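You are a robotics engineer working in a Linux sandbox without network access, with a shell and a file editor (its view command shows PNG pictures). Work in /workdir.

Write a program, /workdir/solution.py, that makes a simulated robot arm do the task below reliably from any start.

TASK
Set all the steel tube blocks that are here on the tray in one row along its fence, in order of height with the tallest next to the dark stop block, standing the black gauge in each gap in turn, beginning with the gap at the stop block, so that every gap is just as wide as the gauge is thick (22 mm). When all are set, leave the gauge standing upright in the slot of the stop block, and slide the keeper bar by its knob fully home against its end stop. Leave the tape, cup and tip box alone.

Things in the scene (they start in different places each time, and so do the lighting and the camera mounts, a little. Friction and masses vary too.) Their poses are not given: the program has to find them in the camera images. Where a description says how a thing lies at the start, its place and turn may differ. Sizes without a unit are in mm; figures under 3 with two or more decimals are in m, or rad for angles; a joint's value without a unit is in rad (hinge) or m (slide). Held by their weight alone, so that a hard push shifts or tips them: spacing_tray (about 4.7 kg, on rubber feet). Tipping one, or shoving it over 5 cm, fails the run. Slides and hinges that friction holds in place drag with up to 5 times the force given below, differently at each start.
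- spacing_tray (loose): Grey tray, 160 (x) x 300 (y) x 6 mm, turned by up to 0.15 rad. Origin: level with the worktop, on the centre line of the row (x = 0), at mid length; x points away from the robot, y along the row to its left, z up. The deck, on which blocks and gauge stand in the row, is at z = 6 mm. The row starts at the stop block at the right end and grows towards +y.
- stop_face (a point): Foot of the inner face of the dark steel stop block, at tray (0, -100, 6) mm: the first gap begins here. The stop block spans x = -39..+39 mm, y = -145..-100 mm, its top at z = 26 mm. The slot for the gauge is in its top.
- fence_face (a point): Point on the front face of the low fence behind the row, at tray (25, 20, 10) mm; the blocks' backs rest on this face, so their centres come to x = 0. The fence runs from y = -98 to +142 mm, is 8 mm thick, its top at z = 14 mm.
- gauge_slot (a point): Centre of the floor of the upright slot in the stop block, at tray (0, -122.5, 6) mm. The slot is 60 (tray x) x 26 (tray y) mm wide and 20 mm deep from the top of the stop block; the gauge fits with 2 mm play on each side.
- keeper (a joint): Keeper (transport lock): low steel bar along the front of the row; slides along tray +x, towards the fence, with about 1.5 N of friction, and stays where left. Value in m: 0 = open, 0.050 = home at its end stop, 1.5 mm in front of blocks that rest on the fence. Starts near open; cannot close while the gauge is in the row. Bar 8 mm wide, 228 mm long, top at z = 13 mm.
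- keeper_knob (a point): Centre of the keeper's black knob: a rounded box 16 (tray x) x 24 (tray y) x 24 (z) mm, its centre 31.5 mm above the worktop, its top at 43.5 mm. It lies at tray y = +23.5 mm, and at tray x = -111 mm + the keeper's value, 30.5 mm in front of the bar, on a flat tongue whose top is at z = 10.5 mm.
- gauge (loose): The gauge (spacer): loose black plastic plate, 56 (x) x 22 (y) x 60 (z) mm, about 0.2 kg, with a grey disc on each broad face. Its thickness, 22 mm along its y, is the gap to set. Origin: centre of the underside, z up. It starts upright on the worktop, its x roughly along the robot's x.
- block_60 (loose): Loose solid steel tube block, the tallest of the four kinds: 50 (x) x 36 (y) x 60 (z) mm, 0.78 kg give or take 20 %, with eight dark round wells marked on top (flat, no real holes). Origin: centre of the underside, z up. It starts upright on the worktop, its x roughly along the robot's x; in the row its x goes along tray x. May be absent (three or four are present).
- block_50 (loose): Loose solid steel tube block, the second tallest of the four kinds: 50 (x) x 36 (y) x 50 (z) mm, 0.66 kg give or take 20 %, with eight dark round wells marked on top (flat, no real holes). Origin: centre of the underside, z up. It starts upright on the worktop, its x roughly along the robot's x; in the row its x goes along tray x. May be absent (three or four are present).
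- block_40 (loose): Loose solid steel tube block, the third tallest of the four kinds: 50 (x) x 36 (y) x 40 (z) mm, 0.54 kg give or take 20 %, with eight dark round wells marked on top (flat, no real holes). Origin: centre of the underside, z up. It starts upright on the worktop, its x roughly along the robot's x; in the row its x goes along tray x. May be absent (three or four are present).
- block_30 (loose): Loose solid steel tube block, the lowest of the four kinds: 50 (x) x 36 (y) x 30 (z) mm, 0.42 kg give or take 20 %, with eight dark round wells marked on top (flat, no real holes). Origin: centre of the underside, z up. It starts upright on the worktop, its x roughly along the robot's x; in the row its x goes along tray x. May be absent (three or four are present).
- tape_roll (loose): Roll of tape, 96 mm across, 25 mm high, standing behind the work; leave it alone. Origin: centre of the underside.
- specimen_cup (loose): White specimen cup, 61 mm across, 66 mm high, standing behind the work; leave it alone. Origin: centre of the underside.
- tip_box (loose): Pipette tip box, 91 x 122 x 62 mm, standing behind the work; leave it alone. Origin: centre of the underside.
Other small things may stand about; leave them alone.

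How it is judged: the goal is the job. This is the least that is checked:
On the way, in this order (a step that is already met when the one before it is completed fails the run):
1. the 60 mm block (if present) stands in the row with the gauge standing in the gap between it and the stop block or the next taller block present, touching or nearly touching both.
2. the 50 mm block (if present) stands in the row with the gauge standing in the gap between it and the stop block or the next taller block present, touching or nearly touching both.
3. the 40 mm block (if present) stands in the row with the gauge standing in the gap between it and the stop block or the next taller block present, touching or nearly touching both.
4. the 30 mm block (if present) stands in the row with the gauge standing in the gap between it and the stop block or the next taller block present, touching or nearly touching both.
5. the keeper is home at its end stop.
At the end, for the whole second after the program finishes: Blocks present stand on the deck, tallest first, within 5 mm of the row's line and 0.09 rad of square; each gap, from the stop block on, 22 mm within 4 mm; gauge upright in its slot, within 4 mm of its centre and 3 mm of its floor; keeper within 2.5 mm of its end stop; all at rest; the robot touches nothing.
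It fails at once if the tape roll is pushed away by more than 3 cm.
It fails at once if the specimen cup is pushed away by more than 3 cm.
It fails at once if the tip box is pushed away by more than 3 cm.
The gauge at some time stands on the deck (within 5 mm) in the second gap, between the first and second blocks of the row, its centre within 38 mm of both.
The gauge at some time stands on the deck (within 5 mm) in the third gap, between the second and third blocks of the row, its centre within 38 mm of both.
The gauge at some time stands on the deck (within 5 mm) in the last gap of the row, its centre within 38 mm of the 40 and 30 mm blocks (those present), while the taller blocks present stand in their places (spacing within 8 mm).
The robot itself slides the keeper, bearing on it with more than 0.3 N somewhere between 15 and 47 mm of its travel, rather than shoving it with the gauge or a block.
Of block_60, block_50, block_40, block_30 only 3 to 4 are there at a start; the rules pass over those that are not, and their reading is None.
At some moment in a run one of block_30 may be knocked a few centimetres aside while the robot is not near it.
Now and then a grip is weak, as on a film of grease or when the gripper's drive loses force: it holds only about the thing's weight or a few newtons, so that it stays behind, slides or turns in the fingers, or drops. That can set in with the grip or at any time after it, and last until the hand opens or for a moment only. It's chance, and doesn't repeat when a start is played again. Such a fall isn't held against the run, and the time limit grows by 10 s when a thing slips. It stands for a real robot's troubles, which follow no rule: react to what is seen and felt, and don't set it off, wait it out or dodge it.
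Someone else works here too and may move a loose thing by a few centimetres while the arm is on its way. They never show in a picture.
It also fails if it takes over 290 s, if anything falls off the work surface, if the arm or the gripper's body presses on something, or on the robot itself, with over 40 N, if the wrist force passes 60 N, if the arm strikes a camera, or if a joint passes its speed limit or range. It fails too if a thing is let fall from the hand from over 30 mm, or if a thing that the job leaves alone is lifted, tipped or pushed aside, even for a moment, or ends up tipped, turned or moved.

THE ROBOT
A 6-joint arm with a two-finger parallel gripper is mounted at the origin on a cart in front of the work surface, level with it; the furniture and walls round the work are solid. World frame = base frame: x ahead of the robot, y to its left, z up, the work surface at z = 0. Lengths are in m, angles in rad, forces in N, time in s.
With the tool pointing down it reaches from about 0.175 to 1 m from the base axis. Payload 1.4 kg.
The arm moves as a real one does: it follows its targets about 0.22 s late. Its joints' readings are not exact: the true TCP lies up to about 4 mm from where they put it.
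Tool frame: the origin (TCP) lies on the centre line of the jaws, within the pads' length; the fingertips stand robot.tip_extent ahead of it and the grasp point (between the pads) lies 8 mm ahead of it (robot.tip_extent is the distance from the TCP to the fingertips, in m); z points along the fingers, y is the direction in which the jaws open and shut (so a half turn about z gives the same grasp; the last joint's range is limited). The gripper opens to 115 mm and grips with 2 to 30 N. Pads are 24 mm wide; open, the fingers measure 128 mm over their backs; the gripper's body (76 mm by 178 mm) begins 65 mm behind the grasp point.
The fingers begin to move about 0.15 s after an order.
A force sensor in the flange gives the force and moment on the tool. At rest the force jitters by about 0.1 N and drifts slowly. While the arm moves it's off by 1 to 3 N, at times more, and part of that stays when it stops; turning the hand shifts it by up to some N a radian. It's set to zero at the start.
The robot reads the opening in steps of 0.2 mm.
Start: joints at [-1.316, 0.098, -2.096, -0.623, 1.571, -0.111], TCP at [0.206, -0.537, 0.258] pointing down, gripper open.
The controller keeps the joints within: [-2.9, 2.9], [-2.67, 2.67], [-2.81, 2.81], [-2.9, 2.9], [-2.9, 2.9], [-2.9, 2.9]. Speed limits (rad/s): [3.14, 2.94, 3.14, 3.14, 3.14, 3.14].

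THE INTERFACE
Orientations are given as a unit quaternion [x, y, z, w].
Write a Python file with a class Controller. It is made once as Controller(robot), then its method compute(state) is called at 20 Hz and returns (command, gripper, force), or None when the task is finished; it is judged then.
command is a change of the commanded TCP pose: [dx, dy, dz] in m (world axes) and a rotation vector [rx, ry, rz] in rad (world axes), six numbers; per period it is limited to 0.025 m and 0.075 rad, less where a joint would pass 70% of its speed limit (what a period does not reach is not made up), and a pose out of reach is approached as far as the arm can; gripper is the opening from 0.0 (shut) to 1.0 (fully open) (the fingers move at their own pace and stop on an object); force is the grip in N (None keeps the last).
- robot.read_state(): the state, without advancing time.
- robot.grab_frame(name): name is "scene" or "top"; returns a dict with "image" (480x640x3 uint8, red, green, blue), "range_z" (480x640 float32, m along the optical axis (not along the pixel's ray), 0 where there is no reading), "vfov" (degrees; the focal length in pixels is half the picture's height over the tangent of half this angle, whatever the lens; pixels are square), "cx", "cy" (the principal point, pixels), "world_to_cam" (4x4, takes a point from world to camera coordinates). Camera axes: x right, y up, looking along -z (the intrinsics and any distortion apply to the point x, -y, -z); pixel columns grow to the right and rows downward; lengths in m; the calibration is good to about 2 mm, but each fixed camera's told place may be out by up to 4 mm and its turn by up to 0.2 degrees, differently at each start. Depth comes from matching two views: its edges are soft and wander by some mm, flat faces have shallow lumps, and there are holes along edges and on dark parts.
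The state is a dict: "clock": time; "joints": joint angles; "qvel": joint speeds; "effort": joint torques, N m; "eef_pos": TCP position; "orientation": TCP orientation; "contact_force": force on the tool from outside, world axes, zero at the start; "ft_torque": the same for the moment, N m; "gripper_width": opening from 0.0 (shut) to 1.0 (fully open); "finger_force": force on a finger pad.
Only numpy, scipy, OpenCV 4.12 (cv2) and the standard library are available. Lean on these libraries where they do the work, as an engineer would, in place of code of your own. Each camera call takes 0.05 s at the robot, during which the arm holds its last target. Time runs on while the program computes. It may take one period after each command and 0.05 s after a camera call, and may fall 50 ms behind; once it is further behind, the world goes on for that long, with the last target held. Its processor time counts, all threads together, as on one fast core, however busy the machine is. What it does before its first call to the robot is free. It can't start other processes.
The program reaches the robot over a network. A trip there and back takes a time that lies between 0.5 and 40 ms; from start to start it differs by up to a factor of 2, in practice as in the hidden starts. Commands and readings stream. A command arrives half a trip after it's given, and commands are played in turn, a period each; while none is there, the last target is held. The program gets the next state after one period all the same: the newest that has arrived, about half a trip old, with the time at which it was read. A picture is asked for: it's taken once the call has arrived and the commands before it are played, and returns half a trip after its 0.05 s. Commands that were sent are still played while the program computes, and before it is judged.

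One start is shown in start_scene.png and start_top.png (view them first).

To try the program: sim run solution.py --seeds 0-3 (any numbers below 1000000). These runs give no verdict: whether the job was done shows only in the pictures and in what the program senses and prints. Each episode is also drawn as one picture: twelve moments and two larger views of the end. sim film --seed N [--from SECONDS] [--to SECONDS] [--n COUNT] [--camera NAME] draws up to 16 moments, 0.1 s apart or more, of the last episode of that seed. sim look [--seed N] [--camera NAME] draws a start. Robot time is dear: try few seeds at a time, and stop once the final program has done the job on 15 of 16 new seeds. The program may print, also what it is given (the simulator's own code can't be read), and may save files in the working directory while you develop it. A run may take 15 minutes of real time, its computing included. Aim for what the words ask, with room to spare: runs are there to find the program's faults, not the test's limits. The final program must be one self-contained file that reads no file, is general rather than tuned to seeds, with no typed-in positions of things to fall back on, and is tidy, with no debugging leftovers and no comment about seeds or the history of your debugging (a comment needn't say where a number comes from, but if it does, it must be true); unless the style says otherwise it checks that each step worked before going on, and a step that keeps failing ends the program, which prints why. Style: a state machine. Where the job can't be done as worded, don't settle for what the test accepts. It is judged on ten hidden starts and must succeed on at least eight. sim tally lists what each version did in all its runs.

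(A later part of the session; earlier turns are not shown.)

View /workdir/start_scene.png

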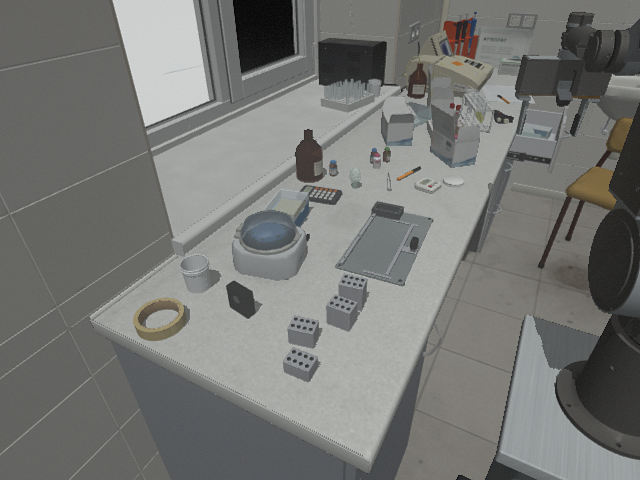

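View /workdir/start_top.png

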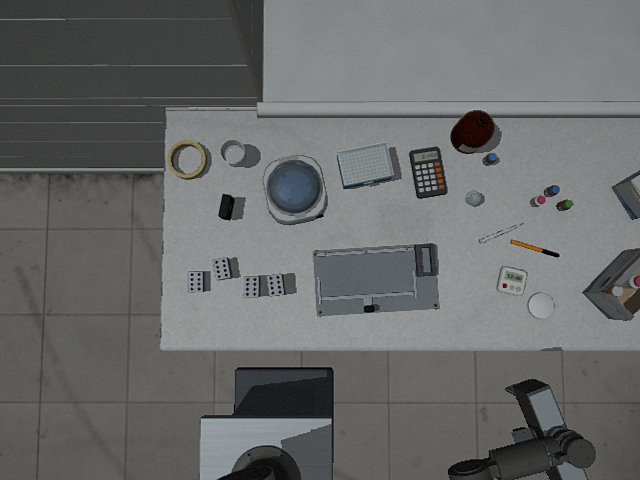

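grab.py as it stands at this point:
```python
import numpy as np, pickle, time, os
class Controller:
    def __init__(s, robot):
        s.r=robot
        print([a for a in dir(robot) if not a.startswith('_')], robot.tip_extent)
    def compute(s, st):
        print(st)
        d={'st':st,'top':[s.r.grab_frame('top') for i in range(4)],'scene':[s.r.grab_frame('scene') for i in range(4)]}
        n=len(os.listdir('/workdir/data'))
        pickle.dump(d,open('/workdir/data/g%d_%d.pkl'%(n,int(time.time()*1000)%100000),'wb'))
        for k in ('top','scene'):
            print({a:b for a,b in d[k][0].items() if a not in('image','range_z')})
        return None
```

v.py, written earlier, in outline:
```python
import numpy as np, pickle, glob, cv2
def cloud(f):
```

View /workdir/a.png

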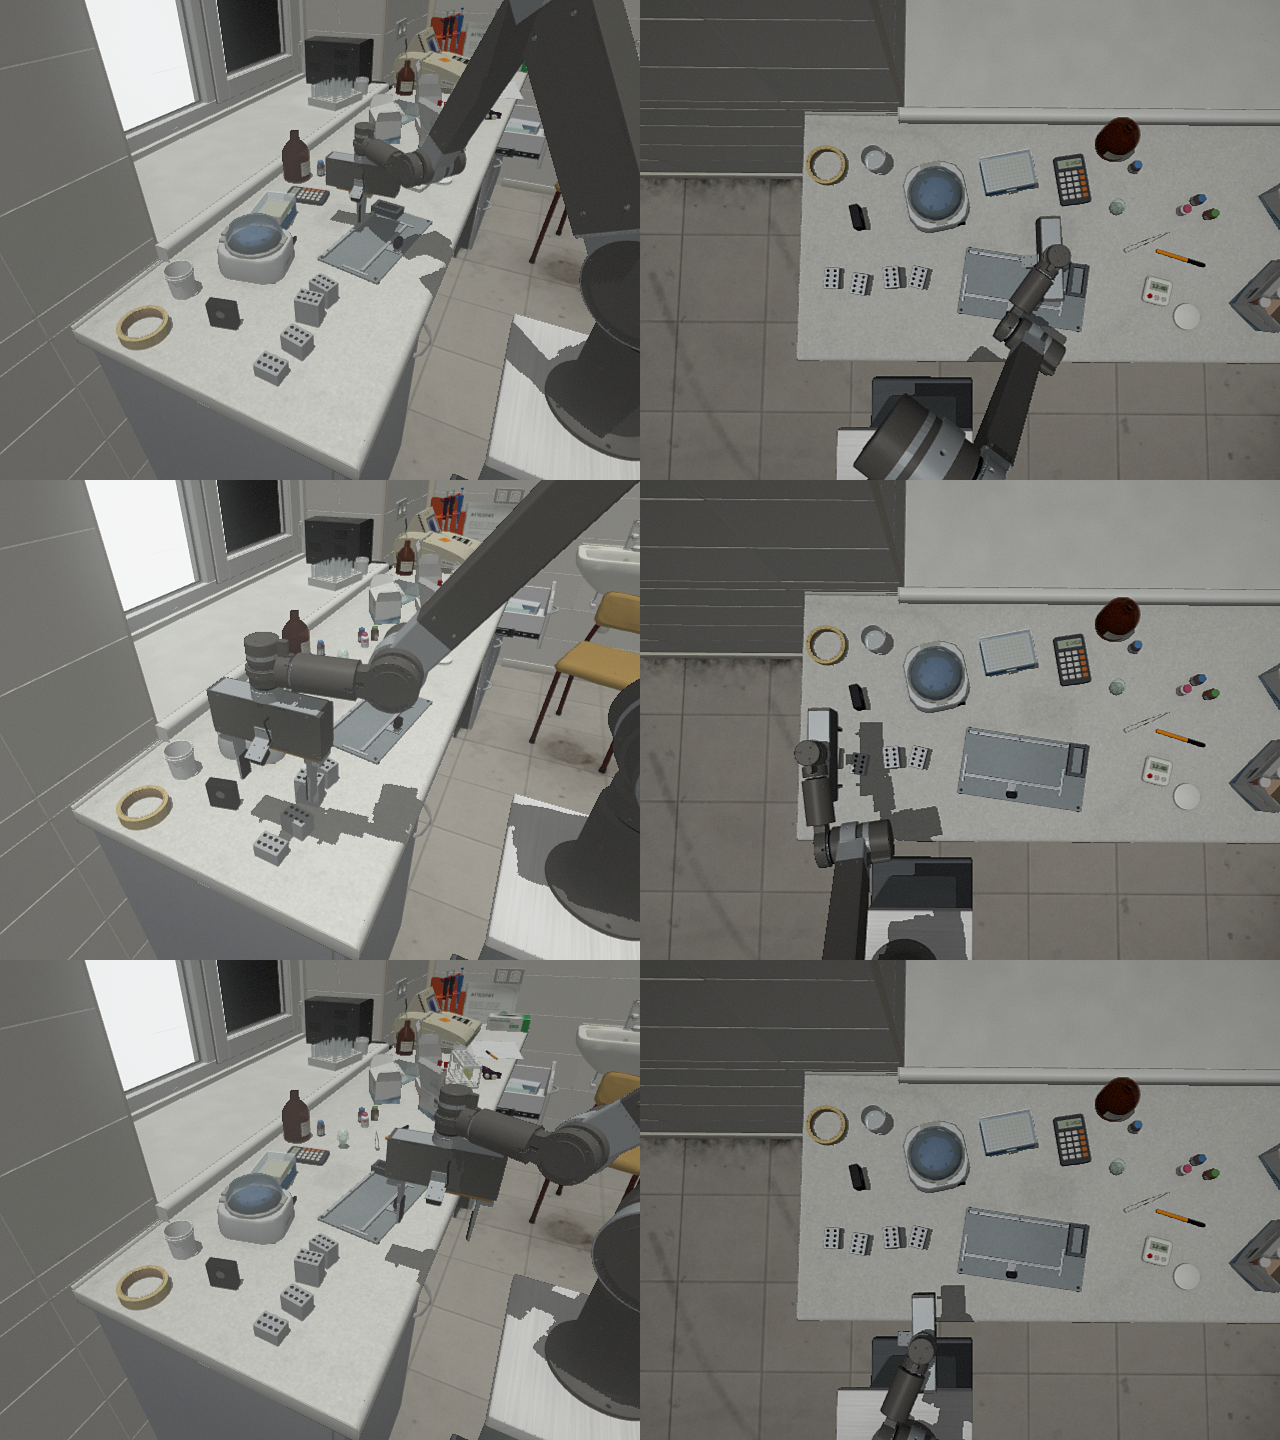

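```bash
cd /workdir; sed -i '/print(/d; /for k in/d' grab.py; sim run grab.py --seeds 8-19 | tail -1; cat > t2.py <<'E'
from v import *
D=load()[8:]
ims=[cv2.resize(d['top'][0]['image'][110:370,130:480,::-1],None,fx=1.5,fy=1.5,interpolation=cv2.INTER_CUBIC) for d in D]
cv2.imwrite('a.png',np.vstack([np.hstack(ims[i:i+3]) for i in range(0,12,3)]))
import pickle
L,fr=pickle.load(open('exp1.pkl','rb'))
a=cv2.resize(fr['b'][0]['image'][130:350,180:440,::-1],None,fx=3,fy=3,interpolation=cv2.INTER_CUBIC)
b=cv2.resize(fr['a'][0]['image'][80:300,280:540,::-1],None,fx=3,fy=3,interpolation=cv2.INTER_CUBIC)
cv2.imwrite('b.png',np.hstack([a,b]))
W=cloud(fr['b'][0]).reshape(-1,3)-[.505,.139,.1525]
for z in np.arange(-.03,.2,.01):
    m=(W[:,2]>z)&(W[:,2]<z+.01)&(abs(W[:,0])<.11)&(abs(W[:,1])<.12)
    if m.sum()>3: print(round(z,2),m.sum(),np.percentile(W[m,0],[1,99]).round(3),np.percentile(W[m,1],[1,99]).round(3))
W=cloud(D[0]['top'][0]).reshape(-1,3)
m=(W[:,0]>.6)&(W[:,0]<.85)&(abs(W[:,1]+.05)<.1);P=W[m]
for z in (.03,.06,.08,.09,.1,.11,.12):
    Q=P[P[:,2]>z]
    if len(Q):print(z,Q.min(0).round(3),Q.max(0).round(3))
E
python3 t2.py
```

View /workdir/a.png

View /workdir/b.png

```text
12 run
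-0.03 24 [-0.064  0.105] [-0.077  0.009]
-0.02 66 [-0.068  0.09 ] [-0.072  0.012]
-0.01 98 [-0.069  0.084] [-0.063  0.014]
0.0 92 [-0.07   0.082] [-0.037  0.014]
0.01 97 [-0.07   0.081] [-0.03   0.015]
0.02 112 [-0.071  0.073] [-0.029  0.015]
0.03 108 [-0.076  0.106] [-0.107  0.016]
0.04 106 [-0.082  0.078] [-0.033  0.025]
0.05 90 [-0.086  0.099] [-0.036  0.041]
0.06 196 [-0.09   0.088] [-0.015  0.049]
0.07 412 [-0.093  0.077] [-0.023  0.053]
0.08 784 [-0.094  0.08 ] [-0.042  0.045]
0.09 657 [-0.095  0.079] [-0.021  0.026]
0.1 709 [-0.095  0.083] [-0.021  0.026]
0.11 696 [-0.094  0.08 ] [-0.043  0.027]
0.12 733 [-0.094  0.081] [-0.049  0.026]
0.13 755 [-0.094  0.095] [-0.035  0.024]
0.14 2007 [-0.093  0.082] [-0.027  0.023]
0.15 329 [-0.073  0.049] [-0.022  0.022]
0.16 236 [-0.1   0.03] [-0.013  0.022]
0.17 225 [-0.108  0.021] [-0.004  0.023]
0.18 470 [-0.109  0.016] [-0.013  0.025]
0.19 748 [-0.109  0.038] [-0.049  0.025]
0.03 [ 0.622 -0.143  0.03 ] [0.845 0.05  0.124]
0.06 [ 0.625 -0.136  0.06 ] [0.777 0.005 0.124]
0.08 [ 0.636 -0.127  0.08 ] [ 0.77  -0.004  0.124]
0.09 [ 0.642 -0.127  0.09 ] [ 0.76  -0.005  0.124]
0.1 [ 0.645 -0.122  0.1  ] [ 0.756 -0.009  0.124]
0.11 [ 0.653 -0.113  0.11 ] [ 0.751 -0.012  0.124]
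0.12 [ 0.684 -0.072  0.12 ] [ 0.701 -0.056  0.124]
```

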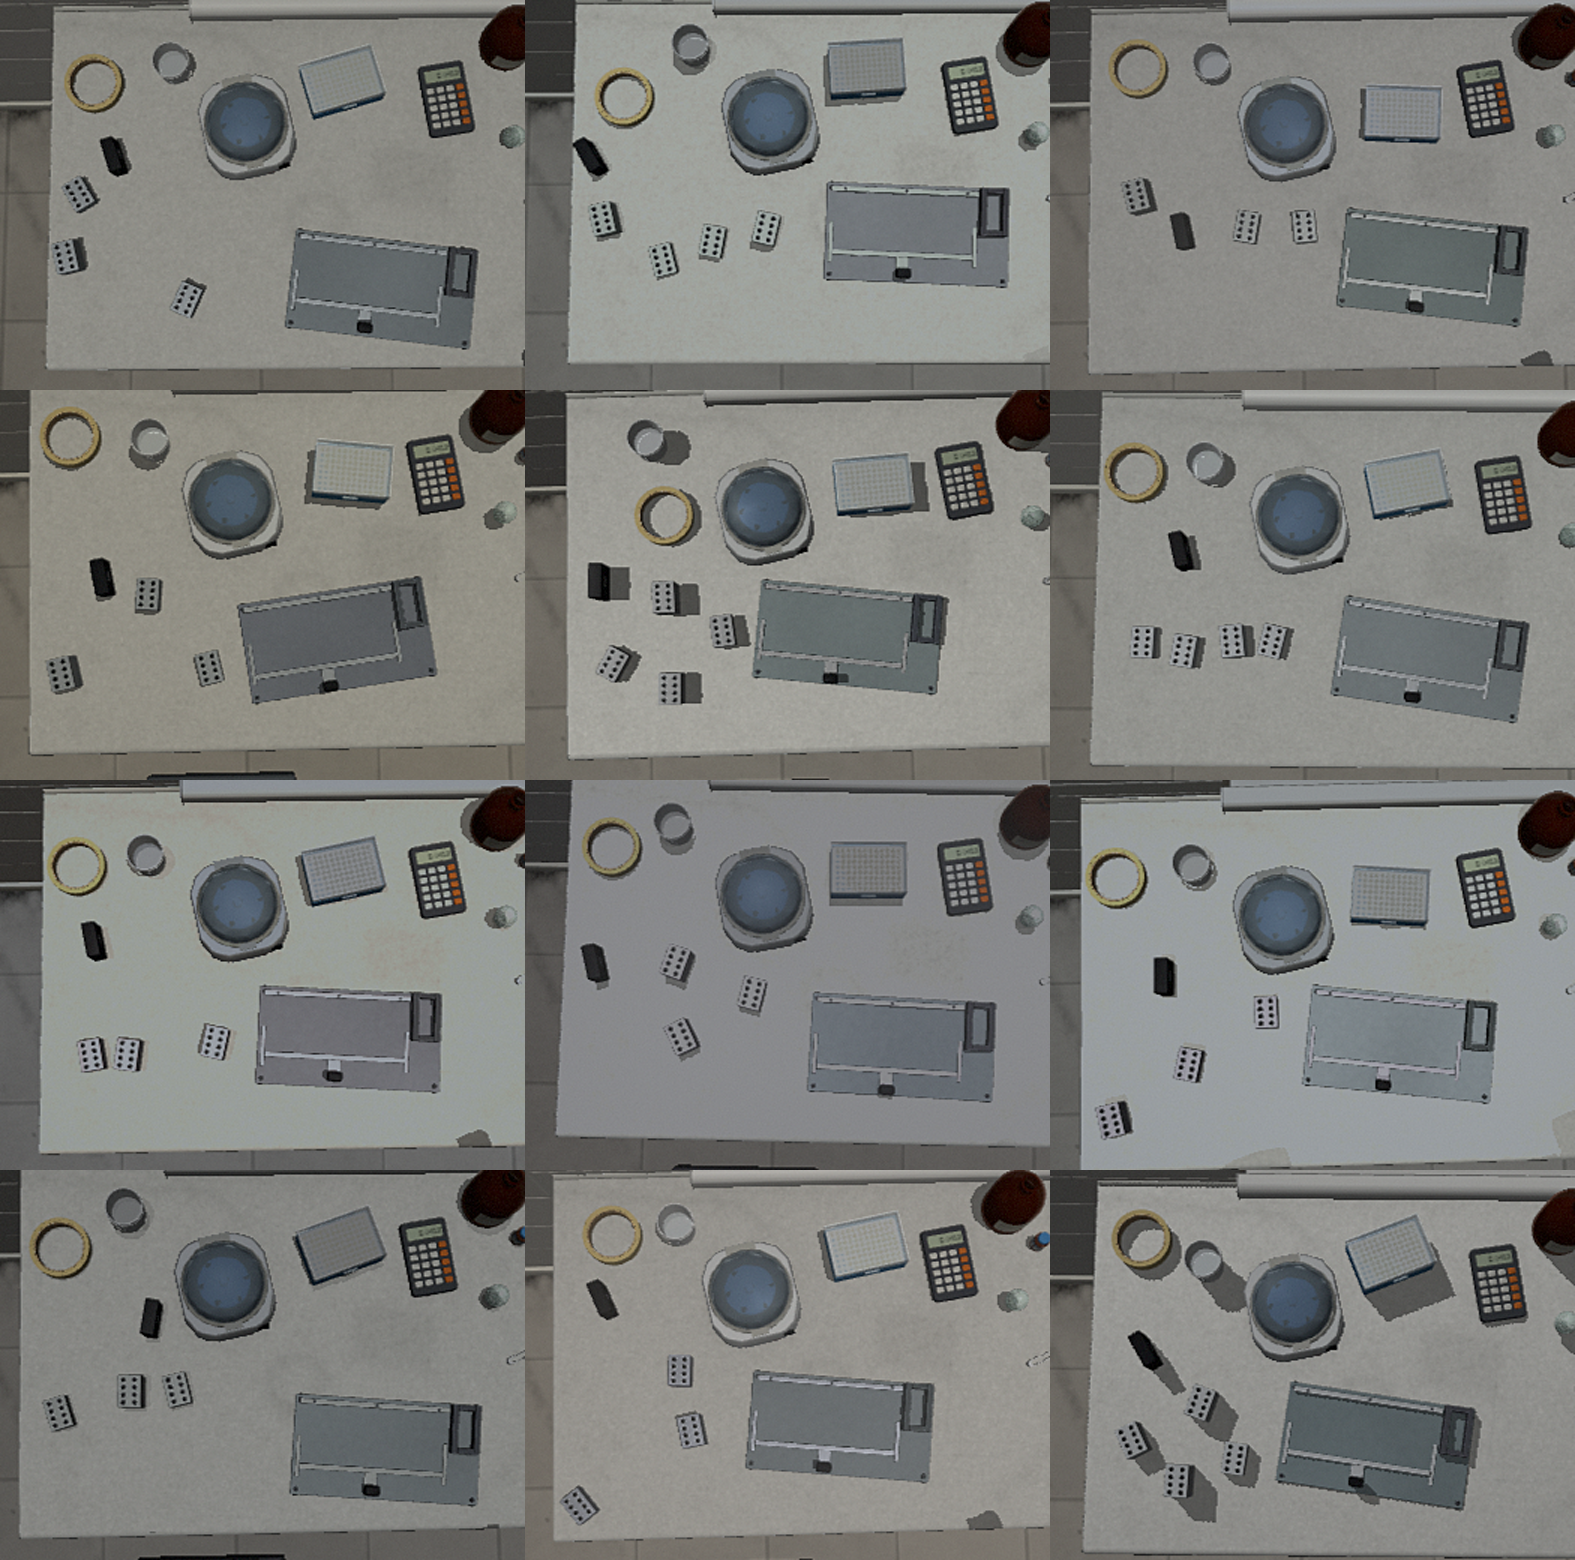

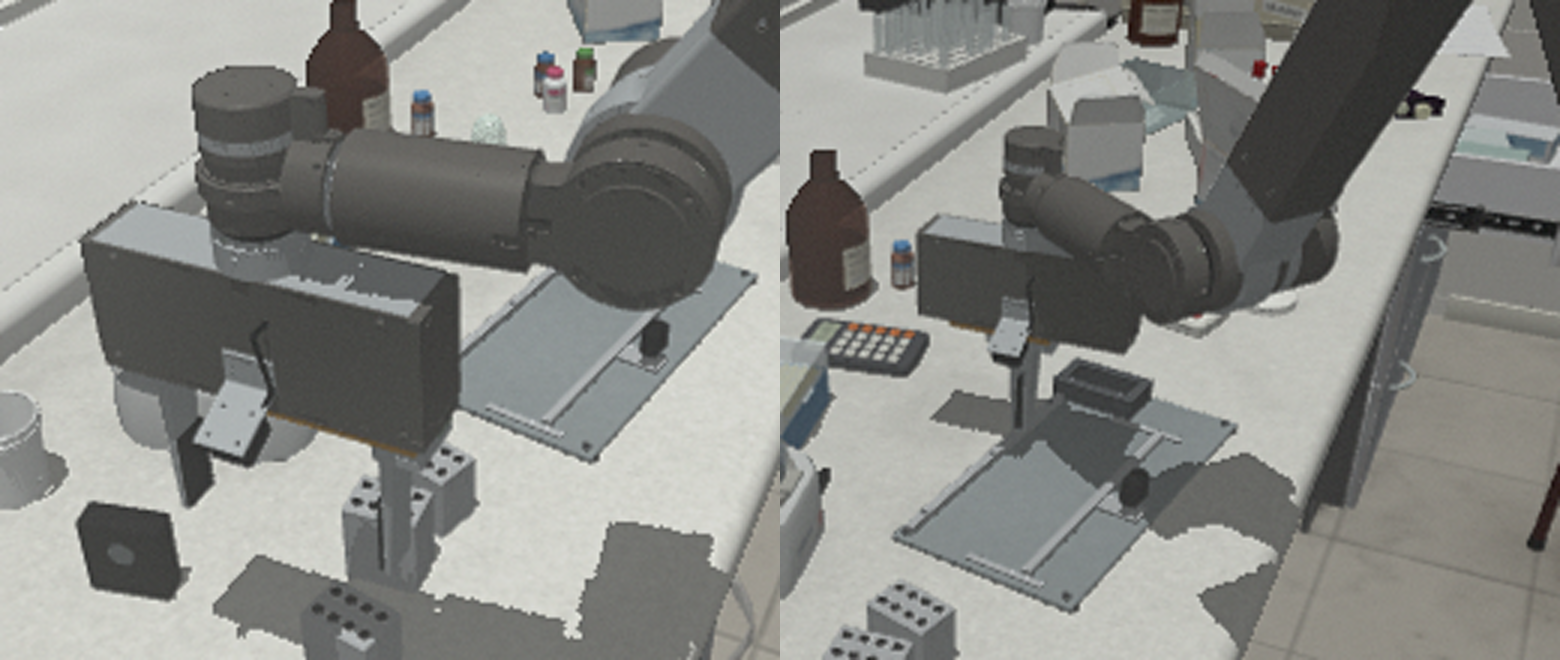

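```bash
cd /workdir; cat > part1.py <<'E'
"""Space steel tube blocks along a tray's fence with a gauge, stow the gauge, close the keeper.

The top camera finds the things, a touch-off on the tray ties its coordinates to the arm's, and
every contact is made by feel. A state machine (class Controller) looks at the bench after each
step and works out the next one from what it sees, so whatever slipped or was knocked is redone.
Lengths are in m, angles in rad, forces in N. A pose is (x, y, yaw) on the worktop.
"""
from collections import Counter, deque
from dataclasses import dataclass

import cv2
import numpy as np
from scipy.optimize import linear_sum_assignment
from scipy.spatial.transform import Rotation

cv2.setNumThreads(1)
MM = 1e-3
DT = 0.05

# Things. Rectangles are (x from, x to, y from, y to); those of the tray are in its own frame.
BLOCK_X, BLOCK_Y = 50 * MM, 36 * MM
BLOCK_HEIGHTS = {"block_60": 60 * MM, "block_50": 50 * MM, "block_40": 40 * MM, "block_30": 30 * MM}
WELLS = MM * np.array([(x, y) for x in (-17.25, -5.75, 5.75, 17.25) for y in (-8.5, 8.5)])
WELL_RADIUS = 3.8 * MM
GAUGE_X, GAUGE_Y, GAUGE_Z = 56 * MM, 22 * MM, 60 * MM
DECK, DECK_Z = MM * np.array([-120, 40, -150, 150]), 6 * MM
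FENCE, FENCE_Z = MM * np.array([25, 33, -98, 142]), 14 * MM
STOP, STOP_Z = MM * np.array([-39, 39, -145, -100]), 26 * MM
SLOT = MM * np.array([-30, 30, -135.5, -109.5])
RAILS, RAIL_Z = MM * np.array([[-91, -26, -96, -91], [-91, -26, 138, 143]]), 10 * MM
DECK_SCREWS = MM * np.array([(-111, -141), (-111, 141)])
FENCE_SCREWS = MM * np.array([(29, -80), (29, 20), (29, 120)])
BAR, BAR_Z = MM * np.array([-84.5, -76.5, -90.5, 137.5]), 13 * MM  # with the keeper open
KNOB, KNOB_Z = MM * np.array([-119, -103, 11.5, 35.5]), 43.5 * MM
KEEPER_HOME = 50 * MM
FENCE_FACE, STOP_FACE, SLOT_Y = FENCE[0], STOP[3], SLOT[2:].mean()

# The part of the worktop that is mapped, and the size of a map cell.
AREA, CELL = np.array([0.33, 0.85, -0.60, 0.40]), 2 * MM


# ---------------------------------------------------------------------------------- geometry

def turn(yaw):
    c, s = np.cos(yaw), np.sin(yaw)
    return np.array([[c, -s], [s, c]])


def to_world(pose, xy):
    return np.asarray(xy) @ turn(pose[2]).T + pose[:2]


def to_local(pose, xy):
    return (np.asarray(xy) - pose[:2]) @ turn(pose[2])


def wrap_half(angle):
    """The same direction within +-90 degrees: things and jaws look alike after a half turn."""
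    return (angle + np.pi / 2) % np.pi - np.pi / 2


def centred(size_x, size_y):
    return np.array([-size_x, size_x, -size_y, size_y]) / 2


def grown(rect, by):
    return rect + by * np.array([-1, 1, -1, 1])


def corners(pose, rect):
    return to_world(pose, rect[[[0, 2], [1, 2], [1, 3], [0, 3]]])


def depth_in(xy, rect):
    """How far points lie inside a rectangle (negative: outside)."""
    x, y = xy[..., 0], xy[..., 1]
    return np.minimum(np.minimum(x - rect[0], rect[1] - x), np.minimum(y - rect[2], rect[3] - y))


def lattice(rect, step):
    """Evenly spaced points over a rectangle, symmetric about its centre: shape (nx, ny, 2)."""
    axes = [np.linspace(a, b, int(round((b - a) / step)) + 1) for a, b in (rect[:2], rect[2:])]
    return np.stack(np.meshgrid(*axes, indexing="ij"), -1)


def at_height(xy, z):
    return np.concatenate([xy, np.broadcast_to(z, xy.shape[:-1])[..., None]], -1)


def soft(distance, blur=1.5 * MM):
    """A step from 0 to 1 at distance 0, about as blurred as an edge in the top picture."""
    return 0.5 + 0.5 * np.tanh(distance / blur)


def spots(xy, centres, radius):
    return soft(radius - np.linalg.norm(xy[..., None, :] - centres, axis=-1).min(-1))


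@dataclass
class Thing:
    """A block or the gauge: a box that stands on a surface at height `base`."""
    name: str
    pose: np.ndarray
    size: tuple
    base: float

    @property
    def top(self):
        return self.base + self.size[2]

    @property
    def rect(self):
        return centred(*self.size[:2])


# -------------------------------------------------------------------------------- perception

class View:
    """Frames of one camera averaged into a grey picture and a point per pixel."""

    def __init__(self, frames):
        first = frames[0]
        self.focal = first["image"].shape[0] / 2 / np.tan(np.radians(first["vfov"]) / 2)
        self.cx, self.cy = first["cx"], first["cy"]
        self.to_cam = np.array(first["world_to_cam"], float)
        self.grey = sum(cv2.cvtColor(f["image"], cv2.COLOR_RGB2GRAY).astype(np.float32)
                        for f in frames) / len(frames)
        self.log_grey = np.log(self.grey + 5)
        total = sum(f["range_z"] for f in frames)
        count = sum((f["range_z"] > 0).astype(np.float32) for f in frames)
        self.valid = count > 0
        around = cv2.blur(total, (5, 5)) / np.maximum(cv2.blur(count, (5, 5)), 1e-3)
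        depth = np.where(self.valid, total / np.maximum(count, 1), around)
        depth = cv2.medianBlur(depth.astype(np.float32), 3)
        rows, cols = np.ogrid[:depth.shape[0], :depth.shape[1]]
        in_cam = np.dstack([depth * ((cols - self.cx) / self.focal).astype(np.float32),
                            depth * ((self.cy - rows) / self.focal).astype(np.float32), -depth])
        self.points = cv2.transform(in_cam, np.linalg.inv(self.to_cam)[:3])
        self.valid = depth > 0.1

    def worktop_plane(self):
        """Coefficients of z = a x + b y + c for the worktop as this camera reports it."""
        p = self.points[::4, ::4].reshape(-1, 3)
        p = p[(depth_in(p, grown(AREA, -0.03)) > 0) & (abs(p[:, 2]) < 0.015)]
        basis = np.c_[p[:, :2], np.ones(len(p))]
        plane = np.array([0, 0, np.median(p[:, 2])])
        for band in (5 * MM, 3.5 * MM, 3 * MM):
            near = abs(basis @ plane - p[:, 2]) < band
            plane = np.linalg.lstsq(basis[near], p[near, 2], rcond=None)[0]
        return plane

    def level(self, plane):
        """Correct the camera's told pose so that the worktop comes out at z = 0."""
        fix = np.eye(4)
        fix[2, [0, 1, 3]] = -plane
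        self.points = cv2.transform(self.points, fix[:3])
        self.to_cam = self.to_cam @ np.linalg.inv(fix)
        self.height = np.where(self.valid, self.points[..., 2], 0)
        return self

    def sample(self, picture, xyz):
        """Values of a picture where the world points xyz, shape (m, n, 3), are seen."""
        c = cv2.transform(xyz.astype(np.float32), self.to_cam[:3])
        scale = np.float32(-self.focal) / c[..., 2]
        return cv2.remap(picture, np.float32(self.cx) + c[..., 0] * scale,
                         np.float32(self.cy) - c[..., 1] * scale, cv2.INTER_LINEAR,
                         borderMode=cv2.BORDER_REPLICATE)

    def median(self, picture, pose, rect, z):
        return float(np.median(self.sample(picture, at_height(to_world(pose, lattice(rect, CELL)), z))))


def correlation(samples, pattern):
    samples = samples - samples.mean(-1, keepdims=True)
    pattern = pattern - pattern.mean()
    return samples @ pattern / (np.linalg.norm(samples, axis=-1) * np.linalg.norm(pattern) + 1e-9)


def fit_pose(view, picture, xyz, pattern, pose, shift, twist, rounds=5):
    """Refine a pose so that the picture at a model's points xyz correlates best with a pattern."""
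    steps = np.stack(np.meshgrid(*[(-1, 0, 1)] * 3), -1).reshape(-1, 3) * [shift, shift, twist]
    for i in range(2 * rounds):
        poses = pose + steps / 2 ** (i // 2)
        c, s = np.cos(poses[:, 2:]), np.sin(poses[:, 2:])
        xy = np.stack([poses[:, :1] + c * xyz[:, 0] - s * xyz[:, 1],
                       poses[:, 1:2] + s * xyz[:, 0] + c * xyz[:, 1]], -1)
        score = correlation(view.sample(picture, at_height(xy, xyz[:, 2])), pattern)
        pose = poses[score.argmax()]
    return pose, score.max()


def search(view, picture, pattern, rect, step, z, yaws, area):
    """For each cell of an area, the best correlation with a pattern at height z, and its yaw."""
    reach = np.ceil(np.hypot(abs(rect[:2]).max(), abs(rect[2:]).max()) / step) * step
    cells = lattice(grown(area, reach), step)
    flat = view.sample(picture, at_height(cells, z))
    patch, scores = lattice(centred(2 * reach, 2 * reach), step), []
    for yaw in yaws:
        local = patch @ turn(yaw)
        inside = depth_in(local, rect) > 0
        values = pattern(local)
        kernel = np.where(inside, values - values[inside].mean(), 0).astype(np.float32)
        scores.append(cv2.matchTemplate(flat, kernel / np.square(kernel).sum(), cv2.TM_CCORR))
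    n = len(patch) // 2
    return cells[n:-n, n:-n], np.max(scores, 0), np.asarray(yaws)[np.argmax(scores, 0)]


def peaks(cells, score, yaw, least, count):
    """Poses at the highest local maxima of a search."""
    found = np.argwhere((score >= cv2.dilate(score, np.ones((11, 11)))) & (score > least))
    found = sorted(map(tuple, found), key=lambda ij: -score[ij])[:count]
    return [np.r_[cells[ij], yaw[ij]] for ij in found]


def tray_relief(xy):
    z = np.zeros(xy.shape[:-1])
    for rect, top in ((DECK, DECK_Z), (FENCE, FENCE_Z), (STOP, STOP_Z), (SLOT, DECK_Z)):
        z[depth_in(xy, rect) > 0] = top
    return z


def tray_marks():
    """Points on the tray's light strips and dark screws, and their contrast with the deck."""
    patches = []
    for strip, z in [(FENCE, FENCE_Z)] + [(rail, RAIL_Z) for rail in RAILS]:
        xy = lattice(grown(strip, 3.5 * MM), 1.5 * MM).reshape(-1, 2)
        xy = xy[(depth_in(xy, STOP) < -6 * MM) & (depth_in(xy, grown(DECK, -2 * MM)) > 0)]
        value = soft(depth_in(xy, strip)) - 1.5 * spots(xy, FENCE_SCREWS, 2 * MM)
        patches.append((at_height(xy, z), value))
    for screw in DECK_SCREWS:
        xy = screw + lattice(centred(12 * MM, 12 * MM), 1.2 * MM).reshape(-1, 2)
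        patches.append((at_height(xy, DECK_Z), -1.5 * spots(xy, DECK_SCREWS, 3.5 * MM)))
    return np.vstack([p for p, _ in patches]), np.concatenate([v - v.mean() for _, v in patches])


TRAY_MARKS = tray_marks()


def refine_tray(view, pose):
    """Fit the tray's marks from a pose that is right within a few mm; also gives the match."""
    deck = view.median(view.log_grey, pose, MM * np.array([-110, -50, -140, -105]), DECK_Z)
    contrast = np.clip(view.log_grey - np.float32(deck), -0.5, 0.3)
    return fit_pose(view, contrast, *TRAY_MARKS, pose, 2 * MM, 0.012)


def find_tray(view):
    """The tray's pose, from its relief and dark stop block, or None."""
    low = np.where(view.height < 0.035, np.maximum(view.height, -3 * MM), DECK_Z)
    worktop = np.median(view.log_grey[abs(view.points[..., 2]) < 2 * MM])
    cue = np.minimum(low, STOP_Z) + 0.01 * np.clip(np.float32(worktop) - view.log_grey, 0, 1)
    found = search(view, cue.astype(np.float32), tray_relief, grown(DECK, 0.015), 4 * MM, 10 * MM,
                   np.arange(-0.24, 0.25, 0.03), grown(AREA, -0.1))
    fits = [refine_tray(view, pose) for pose in peaks(*found, 0.3, 3)]
    pose, match = max(fits, key=lambda fit: fit[1], default=(None, 0))
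    return pose if match > 0.5 else None


def find_keeper(view, tray):
    """The keeper's travel, from its light bar and black knob."""
    travels = np.arange(-4 * MM, KEEPER_HOME + 4 * MM, 0.2 * MM)
    score = 0
    for part, z, margin, sign in ((BAR, BAR_Z, (2, -8), 1), (KNOB, KNOB_Z, (5, -4), -0.5)):
        xy = lattice(part + MM * np.repeat(margin, 2) * [-1, 1, -1, 1], 1.5 * MM).reshape(-1, 2)
        seen = to_world(tray, xy + np.c_[travels, 0 * travels][:, None])
        score += sign * correlation(view.sample(view.grey, at_height(seen, z)), soft(depth_in(xy, part)))
    return travels[score.argmax()]


def support(tray, pose):
    """Height of the surface under a thing."""
    return DECK_Z if depth_in(to_local(tray, pose[:2]), DECK) > 0 else 0.0


def find_blocks(view, tray):
    """Pose and height above its support of every upright block, found by its eight wells."""
    face = centred(BLOCK_X - 4 * MM, BLOCK_Y - 4 * MM)
    wells = cv2.morphologyEx(view.log_grey, cv2.MORPH_BLACKHAT, np.ones((5, 5)))
    wells[(view.height < 0.02) | (view.height > 0.085)] = 0
    found = search(view, wells, lambda xy: spots(xy, WELLS, WELL_RADIUS), face, 2.5 * MM, 0.048,
                   np.radians(np.arange(-90, 90, 10)), AREA)
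    xy = lattice(face, 1.5 * MM).reshape(-1, 2)
    pattern = -spots(xy, WELLS, WELL_RADIUS)
    blocks = []
    for pose in peaks(*found, 0.3, 10):
        # The search takes all tops to be at one height; the depth says where along the ray.
        core = at_height(to_world(pose, lattice(grown(face, -5 * MM), CELL)), 0.048)
        x, y, top = view.sample(view.points, core).mean((0, 1))
        pose, match = fit_pose(view, view.log_grey, at_height(xy, top), pattern,
                               np.array([x, y, pose[2]]), 1.5 * MM, 0.06)
        if match > 0.65 and all(np.linalg.norm(pose[:2] - b[0][:2]) > 0.025 for b in blocks):
            top = view.median(view.height, pose, grown(face, -5 * MM), top)
            blocks.append((pose, top - support(tray, pose), match))
    return blocks


def find_gauge(view, tray):
    """The upright gauge, found by its black top, or None."""
    face = centred(GAUGE_X, GAUGE_Y)
    worktop = np.median(view.grey[abs(view.points[..., 2]) < 2 * MM])
    dark = (view.grey < 0.45 * worktop) & (abs(view.height - GAUGE_Z - DECK_Z / 2) < 12 * MM)
    found = search(view, dark.astype(np.float32), lambda xy: soft(depth_in(xy, face)),
                   grown(face, 5 * MM), 3 * MM, GAUGE_Z, np.radians(np.arange(-90, 90, 10)), AREA)
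    xy = lattice(grown(face, 4 * MM), 1.5 * MM).reshape(-1, 2)
    best, best_match = None, 0.6
    for pose in peaks(*found, 0.45, 3):
        base = support(tray, pose)
        shade = view.median(view.grey, pose, grown(face, -6 * MM), base + GAUGE_Z)
        alike = np.exp(-np.square((view.log_grey - np.float32(np.log(shade + 5))) / 0.3))
        pose, match = fit_pose(view, alike, at_height(xy, base + GAUGE_Z),
                               soft(depth_in(xy, grown(face, -1 * MM))), pose, 2 * MM, 0.06)
        if match > best_match:
            best, best_match = Thing("gauge", pose, (GAUGE_X, GAUGE_Y, GAUGE_Z), base), match
    return best, best_match
E
cat > t3.py <<'E'
from v import load
from part1 import *
import time
np.set_printoptions(precision=4,suppress=True,linewidth=200)
ims=[];acc=[];tacc=[]
for d in load():
    t=[time.process_time()]
    v=View(d['top'][:3]);v.level(v.worktop_plane());t.append(time.process_time())
    tr=find_tray(v);t.append(time.process_time());k=find_keeper(v,tr);B=find_blocks(v,tr);t.append(time.process_time());g,gm=find_gauge(v,tr);t.append(time.process_time())
    print(tr,round(refine_tray(v,tr)[1],2),round(k*1e3,1),[(round(h*1e3,1),round(float(m),2)) for p,h,m in B],g.pose,round(gm,2),np.diff(t).round(2))
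    for p,h,m in B: acc.append(v.sample(v.grey,at_height(to_world(p,lattice(centred(.064,.05),.0002)),round(h,2))))
    im=v.sample(v.grey,at_height(to_world(g.pose,lattice(centred(.08,.05),.0004)),.06));im[[30,170],35:90]=255;im[30:170,[35,90]]=255;ims.append(im)
    tacc.append([v.sample(v.grey,at_height(to_world(tr,lattice(grown(DECK,.01),.00025)),z)) for z in(.006,.026)])
    # body clearance at the last block
    P=v.points.reshape(-1,3);P=P[(P[:,2]>.03)&(P[:,2]<.15)];L=to_local(tr,P[:,:2]);m=depth_in(L,np.array([.04,.095,-.15,.15]))>0
    if m.any():print('   highest under the body',P[m,2].max())
cv2.imwrite('a.png',np.vstack([np.hstack(ims[:10]),np.hstack(ims[10:])]).clip(0,255).astype(np.uint8))
A=np.mean(acc,0);T=np.mean(tacc,0)
cv2.imwrite('b.png',np.vstack([T[0],T[1]]).clip(0,255).astype(np.uint8))
from scipy import ndimage as ni
m=A[45:-45,45:-45]<(A.min()+A[160,125])/2;l,n=ni.label(m)
for i in range(1,n+1):print((np.array(ni.center_of_mass(l==i))+45-[160,125])*.2,np.sqrt((l==i).sum()/np.pi)*.2)
def prof(a,o):
    g=np.gradient(ni.gaussian_filter1d(a,2));i=[j for j in range(1,len(g)-1) if abs(g[j])>=max(abs(g[j-1]),abs(g[j+1]),1.2)];print([(j/4+o,round(float(g[j]),1)) for j in i])
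prof(T[0][200:300].mean(0),-160);prof(T[0][:,800:1100].mean(1),-130);prof(T[1][450:600].mean(0),-160);prof(T[1][:,120:180].mean(1),-130)
E
python3 t3.py
```

View /workdir/a.png

```text
[ 0.5414 -0.2482  0.0233] 0.68 0.0 [(29.5, 0.92), (59.1, 0.94), (38.7, 0.93)] [0.5622 0.2179 0.2158] 0.87 [0.02 0.07 0.1  0.03]
   highest under the body 0.070396475
[ 0.4986 -0.2907  0.0817] 0.68 5.6 [(48.4, 0.91), (29.7, 0.93), (40.4, 0.95), (59.6, 0.94)] [0.6375 0.1127 0.1333] 0.92 [0.01 0.07 0.08 0.02]
[ 0.5178 -0.3145  0.0795] 0.68 8.6 [(30.1, 0.89), (50.0, 0.9), (61.3, 0.91), (39.5, 0.9)] [0.5718 0.1944 0.4278] 0.87 [0.01 0.06 0.07 0.02]
[ 0.5092 -0.2362 -0.0982] 0.69 3.4 [(38.8, 0.9), (49.0, 0.89), (29.1, 0.92), (60.6, 0.91)] [0.638  0.1743 0.1745] 0.82 [0.01 0.06 0.07 0.02]
[ 0.5109 -0.3282 -0.0735] 0.76 9.4 [(59.7, 0.93), (49.7, 0.92), (41.0, 0.93)] [0.6596 0.2318 0.137 ] 0.84 [0.01 0.06 0.08 0.02]
[ 0.54   -0.2796  0.1102] 0.7 1.6 [(29.3, 0.89), (39.8, 0.9), (59.9, 0.91)] [0.6808 0.0609 0.1483] 0.9 [0.01 0.07 0.08 0.02]
[ 0.524  -0.2456 -0.135 ] 0.75 1.8 [(61.0, 0.95), (28.4, 0.95), (40.2, 0.95), (48.3, 0.96)] [0.6521 0.158  0.017 ] 0.87 [0.01 0.06 0.08 0.02]
   highest under the body 0.066056296
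[ 0.5365 -0.2885 -0.042 ] 0.71 3.2 [(40.8, 0.92), (58.8, 0.93), (29.3, 0.93)] [ 0.6725  0.2247 -0.4223] 0.83 [0.01 0.07 0.08 0.02]
[ 0.4788 -0.2874 -0.126 ] 0.7 6.2 [(48.9, 0.89), (30.8, 0.88), (40.3, 0.89)] [0.6556 0.1494 0.3041] 0.87 [0.01 0.07 0.08 0.02]
[ 0.5596 -0.3149 -0.045 ] 0.72 4.6 [(41.3, 0.9), (50.0, 0.91), (59.1, 0.9), (28.8, 0.9)] [0.6441 0.219  0.5294] 0.88 [0.01 0.07 0.09 0.02]
[ 0.515  -0.3035 -0.1305] 0.75 3.6 [(48.6, 0.91), (56.8, 0.94), (39.1, 0.92)] [0.5384 0.1028 0.1858] 0.87 [0.01 0.07 0.08 0.02]
[ 0.5221 -0.224   0.1328] 0.73 1.4 [(60.9, 0.9), (28.2, 0.88), (37.6, 0.89)] [0.586  0.139  0.1258] 0.85 [0.01 0.07 0.08 0.02]
[ 0.5405 -0.2039 -0.1237] 0.67 0.4 [(58.7, 0.91), (40.8, 0.9), (50.1, 0.91), (31.6, 0.91)] [ 0.5988  0.2019 -0.0375] 0.97 [0.01 0.07 0.09 0.02]
   highest under the body 0.10544687
[ 0.5252 -0.2854 -0.1492] 0.72 6.2 [(39.4, 0.87), (30.6, 0.88), (51.0, 0.88), (59.7, 0.88)] [0.6534 0.1174 0.2345] 0.9 [0.01 0.07 0.09 0.02]
[ 0.5276 -0.2482 -0.0683] 0.74 8.4 [(39.0, 0.91), (48.3, 0.91), (59.5, 0.92)] [0.6516 0.1652 0.1745] 0.87 [0.01 0.07 0.08 0.03]
   highest under the body 0.06323975
[ 0.5094 -0.3021 -0.0353] 0.72 0.8 [(57.6, 0.95), (39.5, 0.95), (49.5, 0.95)] [0.5913 0.195  0.2966] 0.85 [0.01 0.06 0.06 0.02]
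[ 0.5363 -0.2556 -0.1298] 0.59 2.8 [(49.3, 0.92), (28.3, 0.92), (40.0, 0.92)] [ 0.6113  0.1191 -0.0262] 0.87 [0.01 0.06 0.08 0.02]
   highest under the body 0.067918606
[ 0.4819 -0.3262 -0.0818] 0.64 5.8 [(30.5, 0.91), (61.0, 0.91), (40.0, 0.92)] [ 0.6536  0.0464 -0.1858] 0.89 [0.01 0.06 0.07 0.02]
[ 0.524  -0.2126 -0.1057] 0.75 3.2 [(60.8, 0.91), (31.0, 0.91), (39.6, 0.91)] [0.6962 0.1684 0.4278] 0.85 [0.01 0.06 0.07 0.02]
   highest under the body 0.07814157
[ 0.5205 -0.2089 -0.1433] 0.77 8.4 [(49.4, 0.9), (60.4, 0.9), (29.4, 0.91), (40.6, 0.9)] [0.6253 0.1622 0.5386] 0.86 [0.01 0.07 0.08 0.02]
   highest under the body 0.09599741
[-17.3885  -8.6064] 3.08400703617415
[-17.3599   8.3607] 3.139247374172695
[-5.8229 -8.6771] 3.143300632638384
[-5.7858  8.3419] 3.141274657157109
[ 5.8092 -8.6608] 3.110726690017501
[5.8169 8.3212] 3.1554291688816236
[17.4105 -8.6486] 3.0798757455905528
[17.46    8.3349] 3.1513915099419605
[(-151.0, -3.0), (-97.0, 3.7), (-92.5, -4.0), (135.5, -1.8), (138.5, 3.8), (142.75, -3.9), (150.5, 4.0)]
[(-121.25, -4.2), (-118.0, 1.3), (-80.5, 1.3), (22.75, -1.2), (26.0, 5.7), (32.5, -4.1), (40.5, 3.9)]
[(-145.25, -4.6), (-136.0, -2.9), (-131.25, 4.1), (-109.75, -2.4), (-100.5, -3.0), (-96.0, 4.4), (150.5, 3.2)]
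[(-120.0, -3.7), (-40.5, -3.3), (-28.75, 2.9), (27.75, -3.5), (31.0, 1.7), (39.0, 5.6)]
```

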